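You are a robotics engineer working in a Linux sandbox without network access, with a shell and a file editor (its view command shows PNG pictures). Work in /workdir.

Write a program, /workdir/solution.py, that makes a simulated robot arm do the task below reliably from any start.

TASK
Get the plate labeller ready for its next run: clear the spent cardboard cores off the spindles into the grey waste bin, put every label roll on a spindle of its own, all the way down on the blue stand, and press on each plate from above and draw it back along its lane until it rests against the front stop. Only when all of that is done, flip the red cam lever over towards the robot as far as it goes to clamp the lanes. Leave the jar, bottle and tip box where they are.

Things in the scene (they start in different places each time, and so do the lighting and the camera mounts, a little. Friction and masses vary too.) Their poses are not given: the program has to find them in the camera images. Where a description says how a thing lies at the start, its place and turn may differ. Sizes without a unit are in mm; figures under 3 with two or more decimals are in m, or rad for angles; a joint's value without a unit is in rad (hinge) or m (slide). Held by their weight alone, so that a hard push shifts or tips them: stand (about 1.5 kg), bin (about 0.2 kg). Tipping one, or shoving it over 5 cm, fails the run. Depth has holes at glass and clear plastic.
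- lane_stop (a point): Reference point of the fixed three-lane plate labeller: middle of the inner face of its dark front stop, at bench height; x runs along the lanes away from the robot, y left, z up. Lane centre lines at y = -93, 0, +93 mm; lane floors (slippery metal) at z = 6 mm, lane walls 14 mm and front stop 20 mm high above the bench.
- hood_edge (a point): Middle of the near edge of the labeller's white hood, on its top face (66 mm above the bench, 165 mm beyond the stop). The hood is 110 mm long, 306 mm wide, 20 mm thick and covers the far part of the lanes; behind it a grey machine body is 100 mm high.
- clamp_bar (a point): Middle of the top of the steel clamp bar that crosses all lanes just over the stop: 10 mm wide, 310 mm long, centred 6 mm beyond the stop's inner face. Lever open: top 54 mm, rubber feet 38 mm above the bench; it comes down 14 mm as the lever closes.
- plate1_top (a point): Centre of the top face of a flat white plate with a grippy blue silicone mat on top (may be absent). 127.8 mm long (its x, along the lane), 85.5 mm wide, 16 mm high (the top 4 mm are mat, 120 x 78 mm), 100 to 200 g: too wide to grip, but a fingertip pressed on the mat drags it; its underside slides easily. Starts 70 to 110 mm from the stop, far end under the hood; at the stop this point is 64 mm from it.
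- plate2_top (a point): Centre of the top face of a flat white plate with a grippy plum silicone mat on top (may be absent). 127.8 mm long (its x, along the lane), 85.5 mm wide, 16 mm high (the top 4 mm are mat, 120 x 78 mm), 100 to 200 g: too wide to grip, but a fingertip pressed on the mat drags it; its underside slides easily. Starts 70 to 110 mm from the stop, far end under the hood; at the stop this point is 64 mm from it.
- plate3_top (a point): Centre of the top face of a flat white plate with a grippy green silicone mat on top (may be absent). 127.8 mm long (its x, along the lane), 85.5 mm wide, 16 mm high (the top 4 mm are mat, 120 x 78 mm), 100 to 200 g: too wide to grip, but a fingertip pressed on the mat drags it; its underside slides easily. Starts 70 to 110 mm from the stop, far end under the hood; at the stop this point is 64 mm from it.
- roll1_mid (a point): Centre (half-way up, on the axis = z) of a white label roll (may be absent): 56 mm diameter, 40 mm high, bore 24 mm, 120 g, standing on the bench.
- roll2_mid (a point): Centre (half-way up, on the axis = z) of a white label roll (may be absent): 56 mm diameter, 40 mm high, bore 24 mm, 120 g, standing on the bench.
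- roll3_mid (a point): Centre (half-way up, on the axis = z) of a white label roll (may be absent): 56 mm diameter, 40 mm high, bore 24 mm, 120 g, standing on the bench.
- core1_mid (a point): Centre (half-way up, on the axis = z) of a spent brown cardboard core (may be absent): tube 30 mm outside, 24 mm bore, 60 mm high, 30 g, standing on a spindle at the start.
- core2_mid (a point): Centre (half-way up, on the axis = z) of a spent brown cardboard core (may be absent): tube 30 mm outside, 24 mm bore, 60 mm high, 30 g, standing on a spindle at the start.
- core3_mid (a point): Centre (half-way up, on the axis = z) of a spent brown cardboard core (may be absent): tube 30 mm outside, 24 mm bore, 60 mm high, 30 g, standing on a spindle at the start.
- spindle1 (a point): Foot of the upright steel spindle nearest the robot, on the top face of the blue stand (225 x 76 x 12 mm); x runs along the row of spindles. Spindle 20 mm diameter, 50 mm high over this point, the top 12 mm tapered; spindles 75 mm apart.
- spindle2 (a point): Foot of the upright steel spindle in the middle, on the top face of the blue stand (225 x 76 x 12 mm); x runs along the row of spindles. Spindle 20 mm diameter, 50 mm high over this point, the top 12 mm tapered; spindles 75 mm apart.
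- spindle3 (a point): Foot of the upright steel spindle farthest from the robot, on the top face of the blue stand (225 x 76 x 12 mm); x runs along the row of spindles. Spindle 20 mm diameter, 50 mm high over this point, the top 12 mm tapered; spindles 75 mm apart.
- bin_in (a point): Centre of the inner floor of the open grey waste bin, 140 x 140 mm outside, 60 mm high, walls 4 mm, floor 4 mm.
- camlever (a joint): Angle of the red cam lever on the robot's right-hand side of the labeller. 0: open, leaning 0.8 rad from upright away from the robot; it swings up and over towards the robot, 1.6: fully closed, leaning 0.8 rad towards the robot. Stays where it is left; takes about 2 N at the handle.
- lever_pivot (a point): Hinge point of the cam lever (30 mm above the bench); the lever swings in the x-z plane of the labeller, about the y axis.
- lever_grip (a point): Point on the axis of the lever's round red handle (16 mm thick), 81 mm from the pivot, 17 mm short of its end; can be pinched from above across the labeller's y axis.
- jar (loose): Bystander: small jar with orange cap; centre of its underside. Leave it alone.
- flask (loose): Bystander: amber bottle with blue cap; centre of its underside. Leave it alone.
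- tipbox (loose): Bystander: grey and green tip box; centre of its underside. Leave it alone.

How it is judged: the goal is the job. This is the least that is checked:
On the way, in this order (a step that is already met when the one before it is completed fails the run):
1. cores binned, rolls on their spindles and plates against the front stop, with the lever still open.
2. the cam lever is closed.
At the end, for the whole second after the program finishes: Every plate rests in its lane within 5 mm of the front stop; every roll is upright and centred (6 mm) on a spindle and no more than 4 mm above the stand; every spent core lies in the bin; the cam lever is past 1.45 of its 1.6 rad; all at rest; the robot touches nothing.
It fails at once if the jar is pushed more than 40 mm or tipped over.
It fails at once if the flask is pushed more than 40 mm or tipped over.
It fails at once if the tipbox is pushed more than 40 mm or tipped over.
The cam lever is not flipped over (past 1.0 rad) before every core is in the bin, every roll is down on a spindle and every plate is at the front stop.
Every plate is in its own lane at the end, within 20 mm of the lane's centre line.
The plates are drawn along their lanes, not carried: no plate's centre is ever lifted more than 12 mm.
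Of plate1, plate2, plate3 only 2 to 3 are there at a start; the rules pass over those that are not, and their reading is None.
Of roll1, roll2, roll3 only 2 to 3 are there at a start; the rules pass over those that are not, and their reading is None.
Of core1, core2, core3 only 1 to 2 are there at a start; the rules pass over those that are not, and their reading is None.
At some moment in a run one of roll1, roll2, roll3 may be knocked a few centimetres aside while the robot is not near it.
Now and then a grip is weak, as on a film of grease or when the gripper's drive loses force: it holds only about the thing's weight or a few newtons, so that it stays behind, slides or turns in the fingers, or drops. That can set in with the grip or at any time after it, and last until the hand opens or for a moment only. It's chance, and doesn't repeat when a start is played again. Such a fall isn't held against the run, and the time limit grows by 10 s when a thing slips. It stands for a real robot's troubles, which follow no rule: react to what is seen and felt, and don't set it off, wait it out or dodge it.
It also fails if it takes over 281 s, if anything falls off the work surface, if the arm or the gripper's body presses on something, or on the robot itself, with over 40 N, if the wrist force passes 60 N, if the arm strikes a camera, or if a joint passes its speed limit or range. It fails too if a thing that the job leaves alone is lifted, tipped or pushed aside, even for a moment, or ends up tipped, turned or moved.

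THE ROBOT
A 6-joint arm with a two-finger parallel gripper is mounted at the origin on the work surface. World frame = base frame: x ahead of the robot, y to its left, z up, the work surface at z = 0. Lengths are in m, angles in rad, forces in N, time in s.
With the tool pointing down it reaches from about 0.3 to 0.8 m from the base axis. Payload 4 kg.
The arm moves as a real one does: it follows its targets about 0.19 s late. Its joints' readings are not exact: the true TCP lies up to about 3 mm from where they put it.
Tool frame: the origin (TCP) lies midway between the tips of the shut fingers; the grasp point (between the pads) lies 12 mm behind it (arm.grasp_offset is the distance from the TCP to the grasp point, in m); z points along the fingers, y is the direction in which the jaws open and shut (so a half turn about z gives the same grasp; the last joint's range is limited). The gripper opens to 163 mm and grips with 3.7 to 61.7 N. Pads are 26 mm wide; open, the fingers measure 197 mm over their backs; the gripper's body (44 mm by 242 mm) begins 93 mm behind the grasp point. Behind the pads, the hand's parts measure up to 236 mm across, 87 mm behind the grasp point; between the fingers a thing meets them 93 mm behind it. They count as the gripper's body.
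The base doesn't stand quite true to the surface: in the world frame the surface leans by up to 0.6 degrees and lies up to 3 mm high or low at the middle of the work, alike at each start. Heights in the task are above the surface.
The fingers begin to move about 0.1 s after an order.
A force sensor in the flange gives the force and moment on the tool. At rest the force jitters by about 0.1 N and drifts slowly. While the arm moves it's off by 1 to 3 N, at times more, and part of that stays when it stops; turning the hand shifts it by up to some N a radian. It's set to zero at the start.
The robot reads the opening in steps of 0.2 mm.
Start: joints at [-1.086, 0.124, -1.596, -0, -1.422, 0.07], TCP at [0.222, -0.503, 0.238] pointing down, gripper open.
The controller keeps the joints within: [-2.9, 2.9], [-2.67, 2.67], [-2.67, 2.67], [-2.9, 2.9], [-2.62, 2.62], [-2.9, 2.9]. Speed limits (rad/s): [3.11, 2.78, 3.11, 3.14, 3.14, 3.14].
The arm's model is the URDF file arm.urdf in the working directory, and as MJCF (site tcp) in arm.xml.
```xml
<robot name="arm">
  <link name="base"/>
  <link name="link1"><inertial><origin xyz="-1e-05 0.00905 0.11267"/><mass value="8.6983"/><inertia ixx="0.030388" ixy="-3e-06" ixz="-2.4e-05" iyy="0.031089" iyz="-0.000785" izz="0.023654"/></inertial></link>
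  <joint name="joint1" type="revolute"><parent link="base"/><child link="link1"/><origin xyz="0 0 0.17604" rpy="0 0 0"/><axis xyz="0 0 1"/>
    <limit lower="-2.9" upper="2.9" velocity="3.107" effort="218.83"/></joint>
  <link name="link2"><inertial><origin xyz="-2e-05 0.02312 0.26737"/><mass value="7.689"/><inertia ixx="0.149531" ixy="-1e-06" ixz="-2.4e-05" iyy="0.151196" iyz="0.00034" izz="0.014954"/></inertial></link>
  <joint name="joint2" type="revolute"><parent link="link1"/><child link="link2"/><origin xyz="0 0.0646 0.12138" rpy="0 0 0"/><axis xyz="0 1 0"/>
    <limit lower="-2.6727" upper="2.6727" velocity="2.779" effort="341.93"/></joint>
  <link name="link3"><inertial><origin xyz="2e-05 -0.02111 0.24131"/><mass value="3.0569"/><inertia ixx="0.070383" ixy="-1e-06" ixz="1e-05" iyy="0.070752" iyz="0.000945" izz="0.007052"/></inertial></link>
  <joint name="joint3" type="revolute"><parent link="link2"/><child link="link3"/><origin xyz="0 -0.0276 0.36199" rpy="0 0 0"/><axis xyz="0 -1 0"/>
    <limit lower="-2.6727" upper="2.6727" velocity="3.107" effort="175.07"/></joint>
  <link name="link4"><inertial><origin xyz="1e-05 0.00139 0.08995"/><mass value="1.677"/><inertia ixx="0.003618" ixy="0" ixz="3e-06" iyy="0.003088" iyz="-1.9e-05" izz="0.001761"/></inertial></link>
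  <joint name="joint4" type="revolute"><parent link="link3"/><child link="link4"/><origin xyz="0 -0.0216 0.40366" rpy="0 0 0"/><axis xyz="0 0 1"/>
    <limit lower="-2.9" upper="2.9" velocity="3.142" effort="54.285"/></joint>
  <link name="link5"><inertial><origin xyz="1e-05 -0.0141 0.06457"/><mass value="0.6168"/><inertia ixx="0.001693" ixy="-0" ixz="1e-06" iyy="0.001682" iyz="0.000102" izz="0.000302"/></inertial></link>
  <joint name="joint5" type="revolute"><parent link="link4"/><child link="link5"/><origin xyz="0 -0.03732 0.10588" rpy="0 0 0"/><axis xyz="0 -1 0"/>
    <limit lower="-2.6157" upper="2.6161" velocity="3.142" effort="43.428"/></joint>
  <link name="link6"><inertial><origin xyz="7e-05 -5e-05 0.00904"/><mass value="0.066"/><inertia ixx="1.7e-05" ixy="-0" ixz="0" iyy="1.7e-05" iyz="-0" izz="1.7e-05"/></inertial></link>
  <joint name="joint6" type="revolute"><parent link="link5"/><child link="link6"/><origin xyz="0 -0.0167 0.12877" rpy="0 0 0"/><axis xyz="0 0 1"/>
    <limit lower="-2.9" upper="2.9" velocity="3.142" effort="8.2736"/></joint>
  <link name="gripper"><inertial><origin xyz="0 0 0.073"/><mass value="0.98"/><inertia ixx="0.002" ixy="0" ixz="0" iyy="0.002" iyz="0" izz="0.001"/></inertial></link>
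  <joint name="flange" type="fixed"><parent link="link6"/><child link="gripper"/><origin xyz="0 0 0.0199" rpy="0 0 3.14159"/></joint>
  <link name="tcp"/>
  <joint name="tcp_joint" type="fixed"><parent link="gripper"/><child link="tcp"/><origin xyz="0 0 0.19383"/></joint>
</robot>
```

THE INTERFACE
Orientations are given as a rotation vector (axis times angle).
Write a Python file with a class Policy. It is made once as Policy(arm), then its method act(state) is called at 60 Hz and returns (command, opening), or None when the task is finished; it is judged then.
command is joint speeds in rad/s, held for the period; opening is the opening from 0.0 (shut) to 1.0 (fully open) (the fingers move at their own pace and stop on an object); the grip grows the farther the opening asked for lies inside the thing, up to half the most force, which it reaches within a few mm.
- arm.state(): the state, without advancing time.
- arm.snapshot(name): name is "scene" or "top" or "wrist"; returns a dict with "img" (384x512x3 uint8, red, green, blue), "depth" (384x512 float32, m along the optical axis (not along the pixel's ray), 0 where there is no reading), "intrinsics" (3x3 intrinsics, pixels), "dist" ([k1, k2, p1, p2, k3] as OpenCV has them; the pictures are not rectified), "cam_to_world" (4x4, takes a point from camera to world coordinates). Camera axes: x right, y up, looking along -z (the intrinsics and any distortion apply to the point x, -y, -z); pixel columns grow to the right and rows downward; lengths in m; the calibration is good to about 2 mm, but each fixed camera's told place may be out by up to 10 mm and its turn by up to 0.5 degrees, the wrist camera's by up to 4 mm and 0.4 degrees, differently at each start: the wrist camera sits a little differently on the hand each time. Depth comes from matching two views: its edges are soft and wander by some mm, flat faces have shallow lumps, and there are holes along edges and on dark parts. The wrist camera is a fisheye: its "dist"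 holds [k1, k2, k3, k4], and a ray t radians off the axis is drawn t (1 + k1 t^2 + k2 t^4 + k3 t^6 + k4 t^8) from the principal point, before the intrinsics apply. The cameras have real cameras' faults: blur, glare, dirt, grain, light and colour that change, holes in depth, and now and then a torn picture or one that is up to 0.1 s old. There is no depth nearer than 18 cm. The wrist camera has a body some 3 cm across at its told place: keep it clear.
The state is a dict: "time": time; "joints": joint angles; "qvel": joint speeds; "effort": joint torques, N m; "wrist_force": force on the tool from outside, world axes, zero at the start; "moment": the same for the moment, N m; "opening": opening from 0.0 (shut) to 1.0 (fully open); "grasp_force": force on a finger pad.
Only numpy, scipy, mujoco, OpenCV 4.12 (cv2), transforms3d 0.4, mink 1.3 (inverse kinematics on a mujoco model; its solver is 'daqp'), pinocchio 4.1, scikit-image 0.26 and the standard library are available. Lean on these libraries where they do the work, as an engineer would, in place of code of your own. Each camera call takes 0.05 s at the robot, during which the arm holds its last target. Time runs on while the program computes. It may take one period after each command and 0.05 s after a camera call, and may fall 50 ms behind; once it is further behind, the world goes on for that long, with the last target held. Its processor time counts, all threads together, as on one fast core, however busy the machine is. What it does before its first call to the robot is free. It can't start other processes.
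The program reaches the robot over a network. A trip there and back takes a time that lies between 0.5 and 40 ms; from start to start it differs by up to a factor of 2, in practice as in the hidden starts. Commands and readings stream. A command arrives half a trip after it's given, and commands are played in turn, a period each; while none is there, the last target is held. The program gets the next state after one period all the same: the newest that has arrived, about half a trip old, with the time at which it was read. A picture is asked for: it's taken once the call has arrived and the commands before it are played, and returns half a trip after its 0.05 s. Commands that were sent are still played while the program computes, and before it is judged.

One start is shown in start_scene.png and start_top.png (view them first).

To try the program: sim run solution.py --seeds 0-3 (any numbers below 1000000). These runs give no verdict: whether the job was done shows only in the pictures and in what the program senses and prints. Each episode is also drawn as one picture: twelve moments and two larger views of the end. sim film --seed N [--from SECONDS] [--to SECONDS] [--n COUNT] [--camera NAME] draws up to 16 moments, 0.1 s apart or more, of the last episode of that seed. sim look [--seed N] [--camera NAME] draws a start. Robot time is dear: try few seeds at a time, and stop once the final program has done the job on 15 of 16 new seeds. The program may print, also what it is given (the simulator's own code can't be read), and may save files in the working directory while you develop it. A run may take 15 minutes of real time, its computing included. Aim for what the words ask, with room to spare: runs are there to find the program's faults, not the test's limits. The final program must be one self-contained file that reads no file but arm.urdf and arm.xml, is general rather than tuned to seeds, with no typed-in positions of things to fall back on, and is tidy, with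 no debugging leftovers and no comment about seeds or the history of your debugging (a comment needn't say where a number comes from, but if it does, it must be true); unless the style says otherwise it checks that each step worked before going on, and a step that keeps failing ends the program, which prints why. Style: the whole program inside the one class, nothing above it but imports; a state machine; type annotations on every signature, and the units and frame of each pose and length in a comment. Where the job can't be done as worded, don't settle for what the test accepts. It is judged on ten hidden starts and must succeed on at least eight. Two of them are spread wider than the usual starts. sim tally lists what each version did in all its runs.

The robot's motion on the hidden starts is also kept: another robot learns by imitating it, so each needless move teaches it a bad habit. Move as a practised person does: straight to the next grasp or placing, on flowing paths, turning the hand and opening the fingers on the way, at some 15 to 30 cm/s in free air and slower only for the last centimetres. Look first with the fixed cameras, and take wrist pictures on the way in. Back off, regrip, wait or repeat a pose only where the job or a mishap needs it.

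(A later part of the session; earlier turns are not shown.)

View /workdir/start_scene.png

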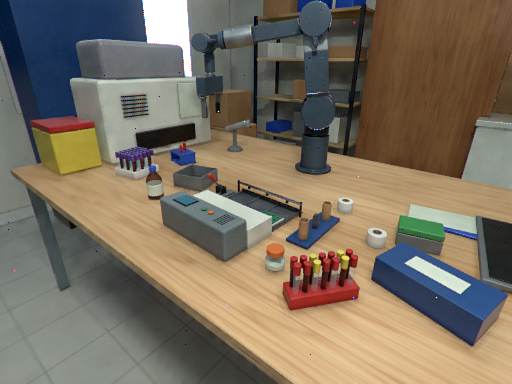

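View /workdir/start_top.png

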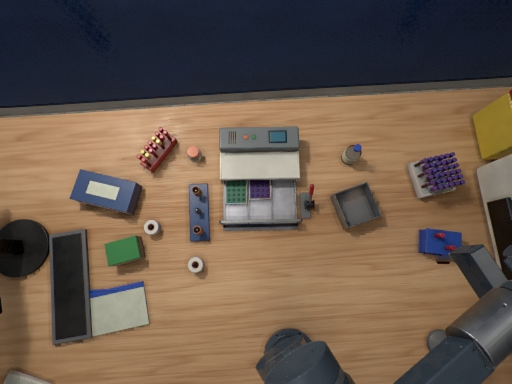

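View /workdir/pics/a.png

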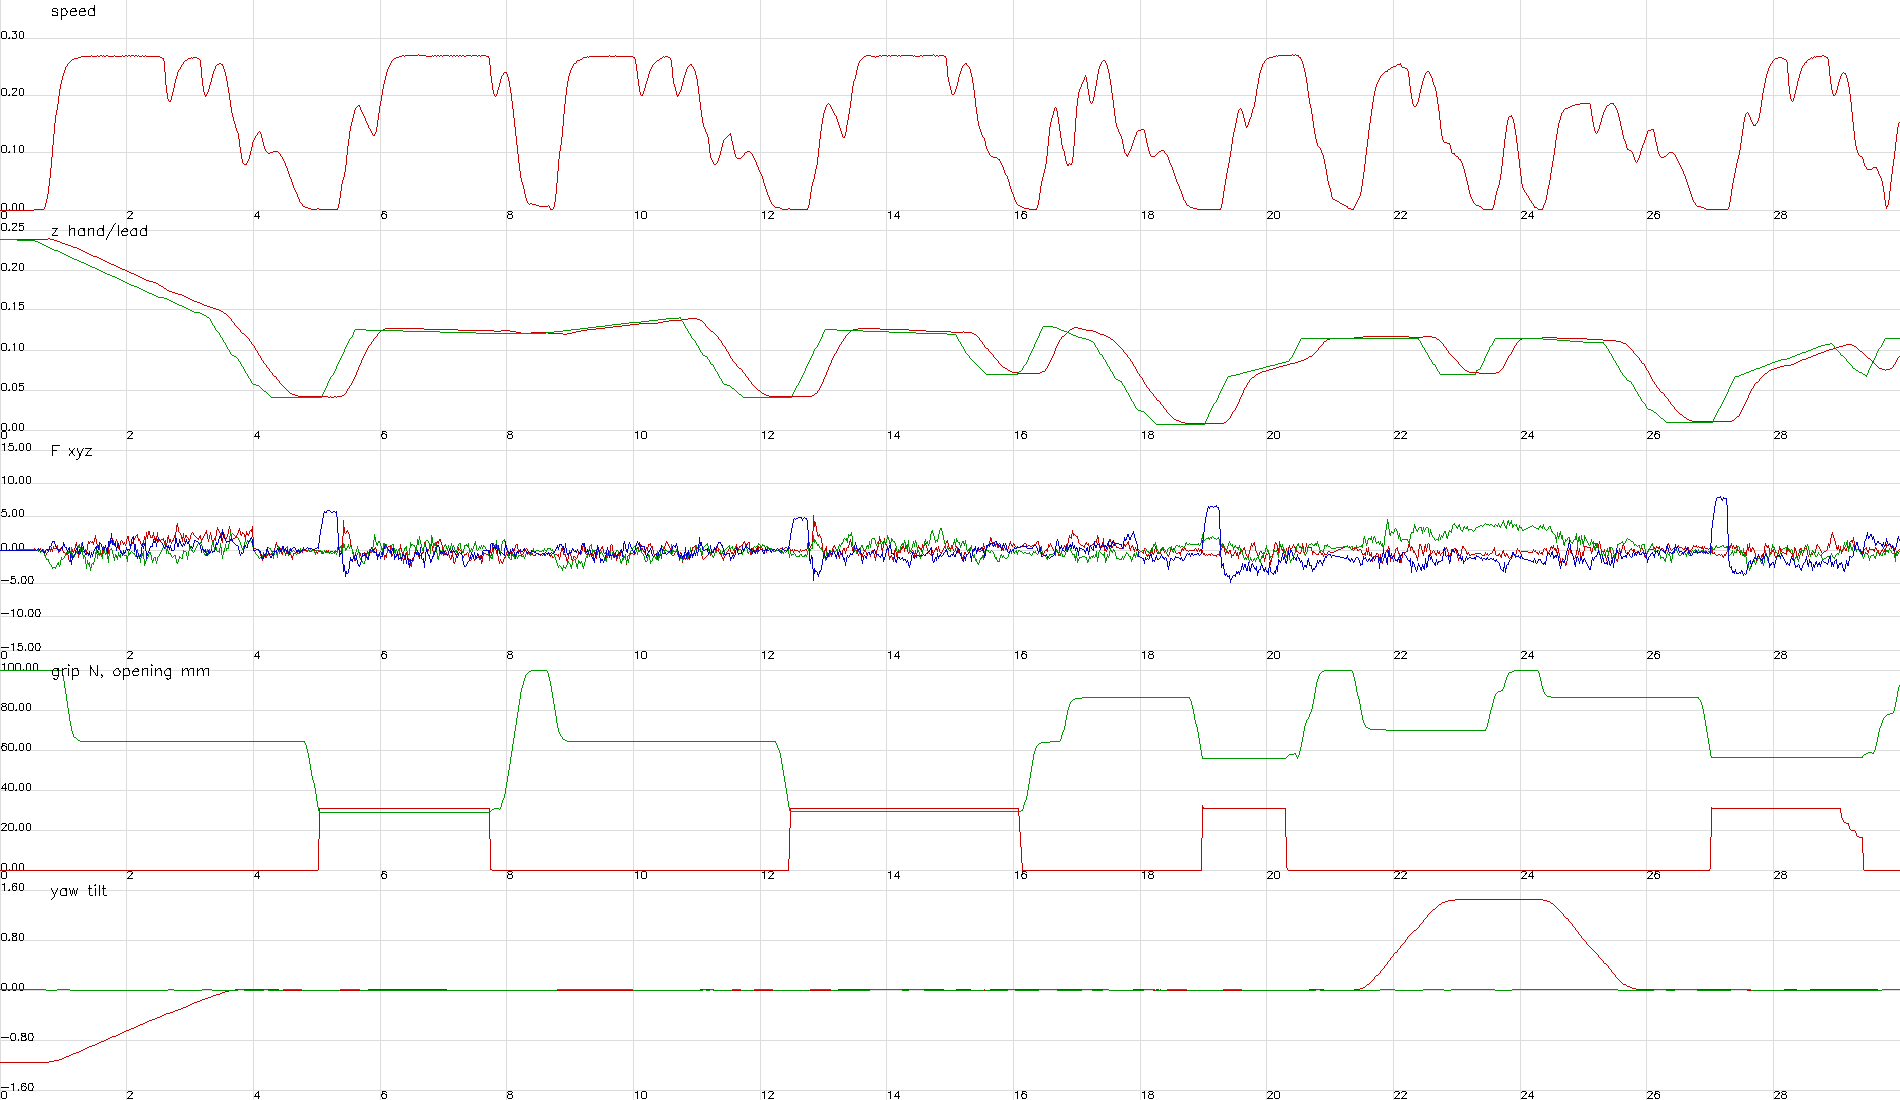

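```bash
cd /workdir && cp solution.py old/sol_before_final.py && cat > dev/a.py <<'E'
from off import *
import mink
d=load('data/r6679944.pkl'); s=d['shots'][0]
T=fk(s['before']['joints']); C=np.linalg.inv(T)@s['pose']; print('camera in tool',C[:3,3])
for tilt in (0.6,0.9,1.07,1.2):
    c=C[:3,3]; print(tilt,'cam height',0.03-c[2]*np.cos(tilt)-abs(c[0])*np.sin(tilt),'body edge',0.03+0.104*np.cos(tilt)-0.022*np.sin(tilt))
for spot in ((0.33,0),(0.32,0.13),(0.32,-0.13),(0.40,0.16),(0.4,-0.16),(0.3,0.3),(0.3,-0.3)):
  for tilt in (1.07,-1.07):
    p=Policy(Arm()); p.target.update(s['before']['joints']); setstate(p,s['before']); p._halt(); p._upset=lambda l:False
    Q=[]
    for g in ([0.45,0,0.12,0,0],[*spot,0.11,-np.sign(tilt)*np.pi/2,0],[*spot,0.03,-np.sign(tilt)*np.pi/2,tilt]):
        for c in p._move(np.array(g),0.16): Q.append(np.r_[p.target.q,c[0]])
        for c in p._wait(0.4): Q.append(np.r_[p.target.q,c[0]])
    Q=np.array(Q); print(spot,tilt,p.target.q.round(2),'err',np.linalg.norm(fk(p.target.q)[:3,3]-g[:3]).round(4),'vmax',abs(Q[:,6:]).max().round(2))
for f in ['data/r6679944.pkl','data/r7190159.pkl','old/r4417571.pkl','old/r4254423.pkl','old/r3602256.pkl','old/r3603686.pkl']:
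    print(load(f)['things'])
E
python dev/a.py
```

```text
camera in tool [ 0.0686 -0.0266 -0.1727]
0.6 cam height 0.13381934671493367 body edge 0.10341276953591576
0.9 cam height 0.0836281288650981 body edge 0.07741424468834446
1.07 cam height 0.05274985928598561 body edge 0.06063450872492454
1.2 cam height 0.028646469981783093 body edge 0.04718034657429507
(0.33, 0) 1.07 [-0.68  0.47 -2.02  0.75 -1.53  0.49] err 0.0 vmax 1.89
(0.33, 0) -1.07 [-0.68  0.47 -2.02  0.75 -1.53 -2.65] err 0.0 vmax 1.89
(0.32, 0.13) 1.07 [-0.44  0.32 -2.23  0.94 -1.38  0.54] err 0.0 vmax 2.18
(0.32, 0.13) -1.07 [-0.44  0.32 -2.23  0.94 -1.38 -2.6 ] err 0.0 vmax 2.18
(0.32, -0.13) 1.07 [-0.88  0.63 -1.77  0.6  -1.67  0.45] err 0.0 vmax 1.49
(0.32, -0.13) -1.07 [-0.88  0.63 -1.77  0.6  -1.67 -2.69] err 0.0 vmax 1.67
(0.4, 0.16) 1.07 [-0.31  0.43 -2.06  1.03 -1.35  0.64] err 0.0 vmax 2.0
(0.4, 0.16) -1.07 [-0.31  0.43 -2.06  1.03 -1.35 -2.5 ] err 0.0 vmax 2.0
(0.4, -0.16) 1.07 [-0.81  0.77 -1.53  0.66 -1.73  0.55] err 0.0 vmax 1.31
(0.4, -0.16) -1.07 [-0.81  0.77 -1.53  0.66 -1.73 -2.59] err 0.0 vmax 1.63
(0.3, 0.3) 1.07 [-0.    0.2  -2.38  1.28 -1.15  0.63] err 0.0 vmax 2.2
(0.3, 0.3) -1.07 [-0.    0.2  -2.38  1.28 -1.15 -2.52] err 0.0 vmax 2.2
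(0.3, -0.3) 1.07 [-1.06  0.89 -1.34  0.47 -1.89  0.42] err 0.0 vmax 1.3
(0.3, -0.3) -1.07 [-1.06  0.89 -1.34  0.47 -1.89 -2.72] err 0.0 vmax 1.3
{'labeller': array([ 0.4585, -0.0508,  0.0015, -0.0495]), 'stand': array([ 0.484 ,  0.2027,  0.0037, -0.0101]), 'bin': array([ 0.5996, -0.3654,  0.0035, -0.2742]), 'lever': array([ 0.5214, -0.2457,  0.0017, -0.0495])}
{'labeller': array([ 0.4929,  0.0128,  0.0012, -0.0638]), 'stand': array([ 0.4551,  0.3481,  0.0029, -0.0682]), 'bin': array([ 0.648 , -0.3023,  0.0001,  0.1431]), 'lever': array([ 0.5522, -0.1828,  0.0001, -0.0638])}
{'labeller': array([ 0.5214, -0.0638, -0.0002, -0.09  ]), 'stand': array([0.5573, 0.169 , 0.0008, 0.0024]), 'bin': array([ 0.5015, -0.3964, -0.0003, -0.2237]), 'lever': array([ 0.5738, -0.2606, -0.0014, -0.09  ])}
{'labeller': array([ 0.4587, -0.0946, -0.0024, -0.0671]), 'stand': array([ 0.5659,  0.1374, -0.0003,  0.0631]), 'bin': array([ 0.5774, -0.4218, -0.0031, -0.2235]), 'lever': array([ 0.514 , -0.292 , -0.0028, -0.0671])}
{'labeller': array([ 0.4628, -0.0211,  0.0019,  0.0443]), 'stand': array([0.5864, 0.2407, 0.0046, 0.0058]), 'bin': array([ 0.6017, -0.3456,  0.0025, -0.2691]), 'lever': array([ 0.5407, -0.2101,  0.0019,  0.0443])}
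{'labeller': array([0.542 , 0.0174, 0.002 , 0.0405]), 'stand': array([0.4243, 0.3163, 0.0024, 0.0089]), 'bin': array([ 0.5636, -0.3271,  0.0011, -0.0895]), 'lever': array([ 0.6215, -0.1717,  0.0008,  0.0405])}
```

```bash
cd /workdir && cat > dev/a.py <<'E'
from ed import Ed
e=Ed()
# ---- header
e.rep('''    Units are m, rad, s and N throughout. Frames and poses:
''','''    Units are m, rad, s and N throughout, speeds are in m/s. Frames and poses:
''')
e.rep('''        spread: np.ndarray = field(default_factory=np.array([0.015, 0.015, 0.01, 0.03]).copy)  # sigma of place
''','''        spread: np.ndarray = field(default_factory=np.array([0.015, 0.015, 0.003, 0.03]).copy)  # m, rad, place's sigma
''')
e.rep('FAST, NEAR, SLOW, TOUCH = 0.27, 0.16, 0.05, 0.012','FAST, NEAR, SLOW, TOUCH = 0.27, 0.18, 0.05, 0.012')
e.rep('''        self.mount_fixes: list''','''        self.told_mount: Optional[np.ndarray] = None  # 4x4, wrist camera to tool, m
        self.mount_fixes: list''')
e.rep('''
        self.labeller = self.stand = self.bin = self.lever = None
''','''        self.unseen = np.ones(self.MAP_SIZE, bool)  # cells whose height is only a safe guess

        self.labeller: Optional[Policy.Thing] = None
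        self.stand: Optional[Policy.Thing] = None
        self.bin: Optional[Policy.Thing] = None
        self.lever: Optional[Policy.Thing] = None  # its frame is at the pivot's foot
''')
e.rep('''        self.lean = 0.0  # rad, the lever's
        self.binned = 0
''','''        self.lean = 0.0  # rad, the lever's, from upright away from the robot
        self.binned = 0  # cores in the bin
''')
e.rep('''        tool = self._tool()
        yaw = np.arctan2(tool[0, 1], -tool[1, 1])
''','''        tool = self._tool()
        yaw = np.arctan2(tool[0, 1], -tool[1, 1])  # rad, world
''')
e.rep('''    def _run(self) -> Generator[Command, None, None]:
''','''    def _run(self) -> Generator[Command, None, None]:
        """Steps from state to state until the job is done or given up."""
''')
e.rep('''    # ---------------------------------------------------------------- states
''','''    def _confirm(self, check: Callable[[], bool]) -> Motion:
        """Checks a step on the way out of it and, if that leaves a doubt, once more at rest."""
        if check():
            return True
        yield from self._settle()
        return check()

    # ---------------------------------------------------------------- states
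''')
e.rep('''        if self.loose:
            return "pick"
        return "draw plate"''','''        if self.loose:
            return "pick"
        if self.spindles.count("roll") < 2:
            self.missing = "roll"
            return "search"
        return "draw plate"''')
e.rep('''        grip, turn = self.CORE_HEIGHT / 2 - self.GRIP_BELOW["core"], 0.0

        def aim() -> np.ndarray:
''','''        grip = self.CORE_HEIGHT / 2 - self.GRIP_BELOW["core"]  # m, TCP above the core's foot
        turn = 0.0  # rad, hand from the stand

        def aim() -> np.ndarray:
            """Hand pose of the grip."""
''')
# ---- bin
e.between('        side = 0.028 if self.binned % 2','    def _pick(self)','''        side = 0.028 if self.binned % 2 else -0.028  # m along the jaw axis, so that two cores do not meet
        turn = self.lead[3] - self.bin.place[3]  # rad, hand from the bin
        height = max(0.042 + self.hang, 0.072)  # m, of the TCP: the core clears a lying one, the fingers the rim

        def aim() -> np.ndarray:
            """Hand pose of the release."""
            return self._at(self.bin, -side * np.sin(turn), side * np.cos(turn), height, turn)

        def look() -> bool:
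            self._see(self._shoot("wrist"), self.bin)
            return True

        def in_bin() -> bool:
            return self._bin_cover(self._shoot("wrist"), aim()[:2]) > 0.08

        arrived = yield from self._reach(aim, look, drop=0.05, looks=1)
        if not (arrived and (yield from self._settle(self.BUMP, 0.006))):
            return self._lost()
        yield from self._let_go(self.CORE_WIDTH + 0.034)
        yield from self._move(self._raised(0.055), self.NEAR)
        if (yield from self._confirm(in_bin)):
            self.binned += 1
            self.failures.clear()
        else:
            self._failed("the core is not to be seen in the bin")
            self.missing = "core"
        return "choose"

''')
e.rep('''            self._open(gap)
            yield from self._withdraw(0.06)
            return "choose"''','''            self._open(gap)
            yield from self._move(self._raised(0.06), self.NEAR)
            return "choose"''')
# ---- pick
e.rep('''        width, length = self.TUBES[thing.shape]
        turn, planned, tight, sighted = 0.0, np.full(4, np.inf), False, False

        def aim() -> np.ndarray:
''','''        width, length = self.TUBES[thing.shape]  # m
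        turn = 0.0  # rad, hand from the thing
        planned = np.full(4, np.inf)  # the thing's place when the grip was chosen
        tight = sighted = False

        def aim() -> np.ndarray:
            """Hand pose of the grip, which is chosen afresh when the thing turns out to lie otherwise."""
''')
e.rep('''        if not (yield from self._move(self._raised(0.05), self.NEAR)):
            return self._lost()
        return "bin core" if thing.shape == "core" else "set down" if thing.lean else "mount roll"
''','''        if not (yield from self._move(self._raised(0.05), self.NEAR)):
            return self._lost()
        if thing.shape == "core":
            return "bin core"
        return "set down" if thing.lean else "mount roll"
''')
# ---- mount
e.rep('''self.STAND_TOP + self.hang) for i in free]
''','''self.STAND_TOP + self.hang) for i in free]  # hand poses
''')
e.rep('''            return self._at(self.stand, self.SPINDLES[index], 0, underside + self.hang, turn)

''','''            return self._at(self.stand, self.SPINDLES[index], 0, underside + self.hang, turn)

        def seated() -> bool:
            self._see_stand(self._shoot("wrist"))
            return self.spindles[index] == "roll"

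''')
e.between('        down = yield from self._move(pose(self.SPINDLE_TOP + 0.004), 0.09)','    def _lost(self)','''        down = yield from self._move(pose(self.SPINDLE_TOP + 0.004), 0.13)
        self._tare()
        down = down and (yield from self._move(pose(self.SPINDLE_TOP - 0.012), self.SLOW, 8.0))
        down = down and (yield from self._move(pose(self.STAND_TOP + 0.003), 0.09, 8.0))
        down = down and (yield from self._settle(8.0, 0.004))
        self._disturb(self.stand)
        if not down and not self._holding():
            return self._lost()
        if not down and self.hand[2] > pose(self.SPINDLE_TOP - 0.018)[2]:
            self._failed("the roll caught on its spindle")
            self.stand.spread[:2] = 0.008  # m: it is not quite where it was thought to be
            self._open(self.ROLL_WIDTH - self.FIRM)
            return "set down" if (yield from self._move(pose(self.SPINDLE_TOP + 0.035), 0.09)) else self._lost()
        yield from self._let_go(gap)
        yield from self._move(self._raised(0.095), self.NEAR)
        if (yield from self._confirm(seated)):
            self.failures.clear()
        else:
            self._failed("the roll is not to be seen down on its spindle")
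            self.missing = "roll"
        return "choose"

    def _set_down(self) -> State:
        """Stands a roll that sits askew in the hand on the bench, tilted far enough back to tip upright."""
        left = float(np.clip(self.held.lean, -self.RIGHTING, self.RIGHTING))  # rad of lean that it is let go with
        tilt = left - self.held.lean  # rad
        spot = self._free_spot(0.16, 0.12) if tilt else self._free_spot(0.08)  # m, world x and y
        yaw = -np.sign(tilt) * np.pi / 2 if tilt else self.lead[3]  # rad, world: a tilted hand leans towards -y
        height = self._half_height("roll", left) - self.GRIP_BELOW["roll"] * np.cos(tilt) + 0.003  # m, of the TCP
        pose = np.array([*spot, self.stand.place[2] + height, yaw, tilt])  # hand pose of the release
        arrived = yield from self._travel(np.array([*spot, pose[2] + 0.08, yaw, 0.0]))
        arrived = arrived and (yield from self._move(pose + [0, 0, 0.035, 0, 0], self.NEAR))
        if not (arrived and (yield from self._settle())):
            return self._lost()
        self._tare()
        self.eased = True
        if (yield from self._move(pose, 0.03, 6.0)):
            yield from self._settle(6.0)
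        self._open(self.ROLL_WIDTH + 0.030)
        self.held, self.hang, self.missing = None, 0.0, "roll"
        yield from self._wait(0.3)
        return "search"

''')
# ---- search
e.between('        vantage = here = np.array','        while True:\n            yield from self._travel(vantage)','''        vantage = here = np.array([*self.lead[:4], 0.0])  # hand poses
        radius = np.linalg.norm(here[:2])  # m from the base
        drawn_in = np.array([*(here[:2] * max(radius - 0.12, 0.32) / radius), 0.2, self.stand.place[3], 0.0])
        spare = [drawn_in, self.home]  # hand poses that clear the top camera's view
        visited: list[np.ndarray] = []  # m, world x and y
''')
e.rep('''0.14, 0.0, 0.0])  # the hump just clear of the fingers''','''0.14, 0.0, 0.0])  # fingers clear of the hump''')
# ---- plates
e.between('        lane = next(iter(self.plates))','        def press_x()','''        lane = next(iter(self.plates))  # m, labeller y
        turn = self._fit_hand(self._at(self.labeller, self.HOOD_X - 0.02, lane, self.PLATE_TOP), 0.0,
                              np.array([0.0, -0.15, 0.15, np.pi / 2]), sweep=0.115).turn  # rad, hand from the labeller
        room = self.FINGER_HALF_WIDTH * np.cos(turn) + self.FINGER_THICK * abs(np.sin(turn)) + 0.004  # m around the TCP
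        farthest, nearest = self.HOOD_X - room, self.BAR_X + room  # m, labeller x of the TCP

''')
e.rep('''        def aim() -> np.ndarray:
            above = 0.005''','''        def aim() -> np.ndarray:
            """Hand pose just above the mat."""
            above = 0.005''')
e.between('''        self._open(0.0)
        drop, looks''','    def _close_lever','''        def at_stop() -> bool:
            return lane in self._see_lanes(self._shoot("wrist")) and self.plates[lane] < 0.003

        self._open(0.0)
        drop, looks = (0.1, 3) if self.mat_fix is None else (0.065, 0)  # later plates are seen from the one before
        if (yield from self._reach(aim, look, drop, looks)):
            if (yield from self._touch(self._at(self.labeller, press_x(), lane, self.PLATE_TOP))):
                yield from self._drag(self.plates[lane], press_x() - nearest)
        yield from self._move(self._raised(0.08), self.NEAR)
        if (yield from self._confirm(at_stop)):
            del self.plates[lane]
        else:
            self._failed(f"the plate in lane {self.LANES.index(lane) + 1} from the left is not at the stop")
        return "choose"

''')
e.rep('''        gap = self.HANDLE_WIDTH + 0.030  # m
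''','''        gap = self.HANDLE_WIDTH + 0.030  # m, opening
''')
e.rep("        yield from self._withdraw(0.07)\n","        yield from self._move(self._raised(0.07), self.NEAR)\n")
e.between('    def _withdraw(self','    def _touch(self','')
e.between('    def _settle(self','    def _wait(self','''    def _settle(self, limit: float = np.inf, within: float = 0.0015) -> Motion:
        """Lets the hand catch up with the lead, to `within` (m, a rad counting as 0.1 m); `limit` is in N."""
        for _ in range(50):
            if np.linalg.norm((self.hand - self.lead) * (1, 1, 1, 0.1, 0.1)) < within:
                break
            yield self._tick()
            if self._upset(limit):
                return False
        return True

''')
e.rep('''        """Runs the lead straight to a hand pose, or to `short` (m) of it; the next move blends in."""''',
'''        """Runs the lead straight to a hand pose, or to `short` (m) of it, unless a force passes `limit` (N).

        The next move blends in.
        """''')
e.rep('''        pose = self.blend @ np.array(self.leads)
''','''        pose = self.blend @ np.array(self.leads)  # hand pose
''')
e.rep('''        route = self.lead + share[:, None] * (goal - self.lead)
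        length = np.linalg.norm(goal[:2] - self.lead[:2])
        floor = self._safe_z(route[:, :2]) if length > 0.01 else route[:, 2]
''','''        route = self.lead + share[:, None] * (goal - self.lead)  # hand poses
        length = np.linalg.norm(goal[:2] - self.lead[:2])  # m
        floor = self._safe_z(route[:, :2]) if length > 0.01 else route[:, 2]  # m, world z
''')
e.between('    def _reach(self','    def _open(self','''    def _reach(self, aim: Callable[[], np.ndarray], look: Callable[[], bool], drop: float = 0.1, looks: int = 3,
               cramped: Optional[Callable[[], bool]] = None) -> Motion:
        """Travels to `drop` (m) above the hand pose aim() and comes down on it, with up to 3 look()s on the way.

        If cramped(), the fingers may touch something, so they feel their way down.
        """
        def above(rise: float) -> np.ndarray:
            """Hand pose `rise` (m) above the aim."""
            return aim() + [0, 0, rise, 0, 0]

        def wary() -> bool:
            return cramped is not None and cramped()

        if looks and not ((yield from self._travel(above(drop), short=0.05)) and look()):
            return False
        for _ in range(self.TRIES):
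            if not (yield from self._travel(above(drop))):
                return False
            for count, rise in ((2, max(drop - 0.05, 0.015)), (3, 0.015)):  # look number, m above the aim
                if not (yield from self._move(above(0.055 if wary() else rise), 0.16)):
                    return False
                if wary():
                    yield from self._settle()
                if looks >= count and not look():
                    self._halt()
                    return False
                change = aim() - self.lead  # m and rad, world
                if np.linalg.norm(change[:2]) > 0.010 or abs(change[3]) > 0.2:
                    self._halt()  # the thing is not where it was: come in afresh
                    break
                self.lead[:2] += change[:2]
            else:
                self._tare()
                speed, limit = (self.TOUCH, 6.0) if wary() else (0.07, self.BUMP)  # m/s, N
                return (yield from self._move(aim(), speed, limit))
        return False

    def _grip(self, width: float) -> Motion:
        """Closes the hand firmly on a thing of this width (m) as it arrives."""
        if not (yield from self._settle(self.BUMP, 0.007)):
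            return False
        self._open(width - self.FIRM)
        for _ in range(48):
            yield self._tick()
            if min(self.grips) > 1.0 and abs(self._width() - width) < 0.006:
                return True
        return False

''')
e.between('    def _drag(self','    # ---------------------------------------------------------------- geometry','''    def _drag(self, gap: float, stroke: float) -> Motion:
        """Draws the pressed plate over its gap (m) to the stop, the fingers moving `stroke` (m) at most."""
        back = -self._axes(self.labeller.place[3])[:, 0]  # world direction
        along = np.append(back, np.median(self.slopes, axis=0) @ back)  # the same, following the bench
        start = self.lead[:2].copy()  # m, world x and y
        stroke = min(stroke, gap + 0.012)
        idle = 0.0  # s since the lead got to the end of the stroke
        while idle < 0.6:
            led = (self.lead[:2] - start) @ back  # m
            idle += self.DT * (led > stroke - 1e-6)
            self.lead[:3] += along * min((0.10 if led < gap - 0.006 else 0.025) * self.DT, stroke - led)
            press = 2 * self.now["grasp_force"]  # N, shared by the two fingertips
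            self.lead[2] += 0.00007 * (press - self.PRESS) * self.DT  # slow, as the arm is stiff and late
            yield self._tick()
            drawn = (self.hand[:2] - start) @ back  # m
            resistance = -self._push()[:2] @ back  # N
            if resistance > 25.0 or (drawn > gap - 0.008 and resistance > 2.5 + 0.5 * press):
                self._halt()
                return True
            if drawn > stroke - 0.001:
                break
        return False

''')
# ---- geometry
e.rep('''    def _wrap(angle: float, period: float) -> float:
''','''    def _wrap(angle: float, period: float) -> float:
        """The angle (rad), shifted by whole periods (rad) to lie nearest to 0."""
''')
e.rep('''        """The height map (m) with what it is too coarse for, and the rolls and cores where they are now."""
''','''        """The height map (m) with what it is too coarse for, and the rolls and cores where they are now."""
        # Level rods: both ends (m, world), radius (m) and height of the top (m).
''')
e.between('    def _free_spot(self','    def _safe_z(self','''    def _free_spot(self, room: float, aside: float = 0.0) -> np.ndarray:
        """World x, y (m) of nearby bare bench in easy reach, with `room` (m) there and `aside` (m) towards -y."""
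        clearance = cv2.distanceTransform((self._scenery() < 0.010).astype(np.uint8), cv2.DIST_L2, 5) * self.MAP_CELL
        clearance = np.minimum(clearance, np.roll(clearance, round(aside / self.MAP_CELL), axis=1))  # m
        cells = self._map_points()
        merit = np.minimum(clearance, room) - 0.05 * np.linalg.norm(cells - self.lead[:2], axis=2)
        awkward = np.abs(np.linalg.norm(cells, axis=2) - 0.41) > 0.10
        awkward |= np.abs(cells[..., 1]) > (0.5 if aside else 1.0) * cells[..., 0]
        merit[awkward] = -1.0
        return cells[np.unravel_index(np.argmax(merit), merit.shape)]

''')
e.rep('''        reach = max(self.gap, self._width()) / 2 + self.FINGER_THICK + 0.015
''','''        reach = max(self.gap, self._width()) / 2 + self.FINGER_THICK + 0.015  # m from the TCP to beyond the fingers
''')
e.rep('''        height = pose[2] - self.stand.place[2]
''','''        height = pose[2] - self.stand.place[2]  # m, of the TCP
''')
e.rep('''        low = things[(distance < 0.1) & (distance > 0.022), :2] if width else np.zeros((0, 2))
''','''        low = things[(distance < 0.1) & (distance > 0.022), :2] if width else np.zeros((0, 2))  # m, world x and y
''')
e.rep('''        if self.mount_fixes:
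            camera = self.told_mount
        self.told_mount = camera
        eye = camera[:3, 3]
''','''        eye = self.told_mount[:3, 3]  # m, tool frame
''')
e.rep('''        gap = self._width()
        if len(self.mount_fixes)''','''        if self.told_mount is None:
            self.told_mount = np.linalg.inv(self._tool()) @ pose
        gap = self._width()  # m
        if len(self.mount_fixes)''')
e.rep('''        tool = self._tool()
        camera = np.linalg.inv(tool) @ pose  # camera to tool
''','')
e.rep('self._rectify(raw, camera, shade,','self._rectify(raw, self.told_mount, shade,')
e.rep('''        """Finds the wrist camera's true place on the hand from where it shows the open pads' dark tips."""''',
'''        """Finds the wrist camera's true place on the hand from where it shows the open pads' dark tips.

        The pose is the told one: 4x4, camera to world, m. The first picture is taken with the arm at rest.
        """''')
e.rep('''        pose = raw["cam_to_world"] @ np.diag([1.0, -1.0, -1.0, 1.0])
        drift = np.zeros(4)
''','''        pose = raw["cam_to_world"] @ np.diag([1.0, -1.0, -1.0, 1.0])  # camera to world, m
        drift = np.zeros(4)  # m and rad, world
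''')
e.rep('''    def _match(self, shot: Shot, layers: tuple[Layer, ...], place: np.ndarray, base: float, reach: Any,
               turns: np.ndarray, cell: float) -> Match:
        """The best place within `reach` (m) and `turns` (rad) of the given one."""''','''    def _match(self, shot: Shot, layers: tuple[Layer, ...], place: np.ndarray, base: float,
               reach: float | tuple[float, float], turns: np.ndarray, cell: float) -> Match:
        """The best place within `reach` (m) and `turns` (rad) of the given one; `base` and `cell` are in m."""''')
e.rep('''        Both are indexed by yaw, y and x, for shifts from `place` of up to `span` cells (x, y) of `cell` (m) along
        the turned axes.
''','''        Both are indexed by yaw (rad, world), y and x, for shifts from `place` of up to `span` cells (x, y) of
        `cell` (m) along the turned axes. The thing stands at the height `base` (m).
''')
e.rep('''            level = base + layer.height
''','''            level = base + layer.height  # m, height
''')
# ---- seeing
e.between('        middle = np.array([*(self.MAP_ORIGIN + np.array(self.MAP_SIZE)','    def _height_map(self','''        middle = np.array([*(self.MAP_ORIGIN + np.array(self.MAP_SIZE) * self.MAP_CELL / 2), 0.0, 0.0])  # a place
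        found = {}
        for shape, extra, most in (("labeller", (), 0.8), ("stand", self.SHAPES["spindles"], 1.5), ("bin", (), 0.8)):
            layers, turns = self.SHAPES[shape] + extra, np.arange(-most, most + 0.01, 0.1)  # rad
            match = self._match(shot, layers, middle, 0, (0.36, 0.6), turns, 0.006)
            match = self._match(shot, layers, match.place, 0, 0.02, np.linspace(-0.1, 0.1, 9), 0.003)
            if match.fit < 0.4:
                return f"the {shape} is not to be seen"
            found[shape] = self.Thing(shape, match.place)
        self.labeller, self.stand, self.bin = found.values()
        self.stand.spread[2] = 0.010  # m; the others take their z from the wrist pictures of the stand

        self.spindles = [self._spindle_content(shot, x) for x in self.SPINDLES]
        self.loose = self._find_rolls(shot)
        gaps = {lane: self._plate_gap(shot, lane) for lane in self.LANES}  # m
        self.plates = {lane: gap for lane, gap in gaps.items() if gap is not None}
        self.lever = self._find_lever(shot)
        if self.lever is None:
            return "the lever is not to be seen"
        if not self.plates or "core" not in self.spindles:
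            return "no plate or no core is to be seen"
        self._chart(shot)
        return None

    def _chart(self, shot: Shot) -> None:
        """Fills in the unseen part of the height map from a top picture; what stays hidden counts as tall."""
        heights = self._height_map(shot, 0.2)  # m
        hidden = cv2.morphologyEx((heights < 0).view(np.uint8), cv2.MORPH_OPEN, np.ones((11, 11))) > 0
        glass = cv2.dilate((heights > 0.122).view(np.uint8), np.ones((9, 9))) > 0  # gives no depth, under a tall cap
        self.relief[self.unseen] = np.maximum(heights, 0.1 * (hidden | glass))[self.unseen]
        self.unseen &= hidden
        cells = self._map_points()
        for thing in self.loose:
            distance = np.linalg.norm(cells - thing.place[:2], axis=2)  # m
            self.relief[(distance < 0.036) | ((distance < 0.052) & (self.relief < 0.035))] = 0.0  # with its blur
        self.relief[self._over_stand(cells)] = self.STAND_TOP

''')
e.rep('''    def _over_stand(self, place: np.ndarray) -> bool:
        return bool(np.all(np.abs(self._local(self.stand.place, place)) < (0.1125, 0.038)))
''','''    def _over_stand(self, points: np.ndarray) -> np.ndarray:
        """Whether world points (m) lie within the stand's outline."""
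        top = self.SHAPES["stand"][0]
        return np.all(np.abs(self._local(self.stand.place, points)) < (top.half_x, top.half_y), axis=-1)
''')
e.rep('''                self.loose.append(roll)
''','''                self.loose.append(roll)
                self._chart(shot)
''')
e.rep('''        middle = np.array([*(self.MAP_ORIGIN + span * cell), 0.0, 0.0])
''','''        middle = np.array([*(self.MAP_ORIGIN + span * cell), 0.0, 0.0])  # a place
''')
e.rep('''        """Weighs a sighting with this sigma (m, rad) against what was known; one far off means the thing has moved."""''',
'''        """Weighs a seen place with this sigma (m, rad) against what was known; one far off means the thing moved."""''')
e.rep('''"stand": 0.04, "bin": 0.08}[thing.shape]
''','''"stand": 0.04, "bin": 0.08}[thing.shape]  # rad
''')
e.rep('''        error = (0.0005 + 0.006 * ahead + 0.02 * aside) / np.sqrt(match.shown)
''','''        error = (0.0005 + 0.006 * ahead + 0.02 * aside) / np.sqrt(match.shown)  # m, least right under the camera
''')
e.rep('''            change = self.stand.place - before
''','''            change = self.stand.place - before  # m and rad, world
''')
e.rep('''            growth = self._height_map(shot, 0.15) - cv2.dilate(self._scenery(), np.ones((3, 3)))
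            grown = (growth > 0.009) & (np.abs(np.linalg.norm(cells, axis=2) - 0.53) < 0.29)
''','''            growth = self._height_map(shot, 0.15) - cv2.dilate(self._scenery(), np.ones((3, 3)))  # m
            grown = (growth > 0.009) & (np.abs(np.linalg.norm(cells, axis=2) - 0.53) < 0.29)  # and within reach
''')
e.rep('''self.CORE_WIDTH ** 2 * self.CORE_HEIGHT
''','''self.CORE_WIDTH ** 2 * self.CORE_HEIGHT  # m^3
''')
e.rep('''            humps = [cells[labels == i].mean(0) for i, size in enumerate(np.bincount(labels.ravel())) if 12 < size < 250]
''','''            sizes = np.bincount(labels.ravel())  # cells
            humps = [cells[labels == i].mean(0) for i in np.flatnonzero((sizes > 12) & (sizes < 250))]
''')
e.rep('''        width, length = self.TUBES[thing.shape]
        near = cv2.inRange''','''        width, length = self.TUBES[thing.shape]  # m
        near = cv2.inRange''')
e.rep("shot.height[near]]  # world x and y, and height","shot.height[near]]  # m, world x and y, and height")
e.rep('''        if np.count_nonzero(fresh) < 60 or (thing.shape == "roll" and not self._is_white(shot, shot.raw["img"][near][fresh])):
            return False
''','''        if np.count_nonzero(fresh) < 60:
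            return False
        if thing.shape == "roll" and not self._is_white(shot, shot.raw["img"][near][fresh]):
            return False
''')
e.rep('''"""Signed distances (m) from a tube: its middle (m), then its lean towards x and y (rad)."""''','''"""Signed distances (m) of points from a tube: its middle (m, as they are), its lean to x and y (rad)."""''')
e.rep('''        eye, behind = shot.pose[:3, 3], points[~fresh]
''','''        eye, behind = shot.pose[:3, 3], points[~fresh]  # m, world
''')
e.rep('''        leans += [(lean, quarter * turn / 4) for lean, turn in ((np.pi / 2, np.pi), (0.6, 2 * np.pi)) for quarter in range(4)]
''','''        leans += [(np.pi / 2, i * np.pi / 4) for i in range(4)] + [(0.6, i * np.pi / 2) for i in range(4)]
''')
e.rep('''        radius, height = np.hypot(rows[:, 0], rows[:, 1]), rows[:, 2]
''','''        radius, height = np.hypot(rows[:, 0], rows[:, 1]), rows[:, 2]  # m, from the spindle's axis and the bench
''')
e.rep('''        first, last = self.BAR_X + 0.012, self.HOOD_X - 0.006
''','''        first, last = self.BAR_X + 0.012, self.HOOD_X - 0.006  # m, labeller x, as are x, gaps and end
''')
e.rep('''        gaps = {lane: self._plate_gap(shot, lane) for lane in self.plates if shot.drift[0] < 0.0015}
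        gaps = {lane: gap for lane, gap in gaps.items() if gap is not None}
''','''        gaps = {lane: self._plate_gap(shot, lane) for lane in self.LANES if shot.drift[0] < 0.0015}  # m
        gaps = {lane: gap for lane, gap in gaps.items() if gap is not None and (lane in self.plates or gap > 0.02)}
''')
e.rep('''returns the lanes whose plate was measured."""''','''returns the lanes (m, y) whose plate was measured."""''')
e.rep('''        x, y = self._local(self.labeller.place, shot.points[picked]).T
''','''        x, y = self._local(self.labeller.place, shot.points[picked]).T  # m, labeller frame
''')
e.rep('''        x, y, height = self._around(shot, self.lever.place, 0.11, 0.022).T
''','''        x, y, height = self._around(shot, self.lever.place, 0.11, 0.022).T  # m, lever frame
''')
e.save()
E
python dev/a.py && python -V && python -c "import solution" && awk 'length>120{print FILENAME": "FNR": "length}' solution.py; grep -n "_withdraw\|lambda" solution.py; python -m pyflakes solution.py 2>&1 | head
```

```text
Python 3.13.15
```

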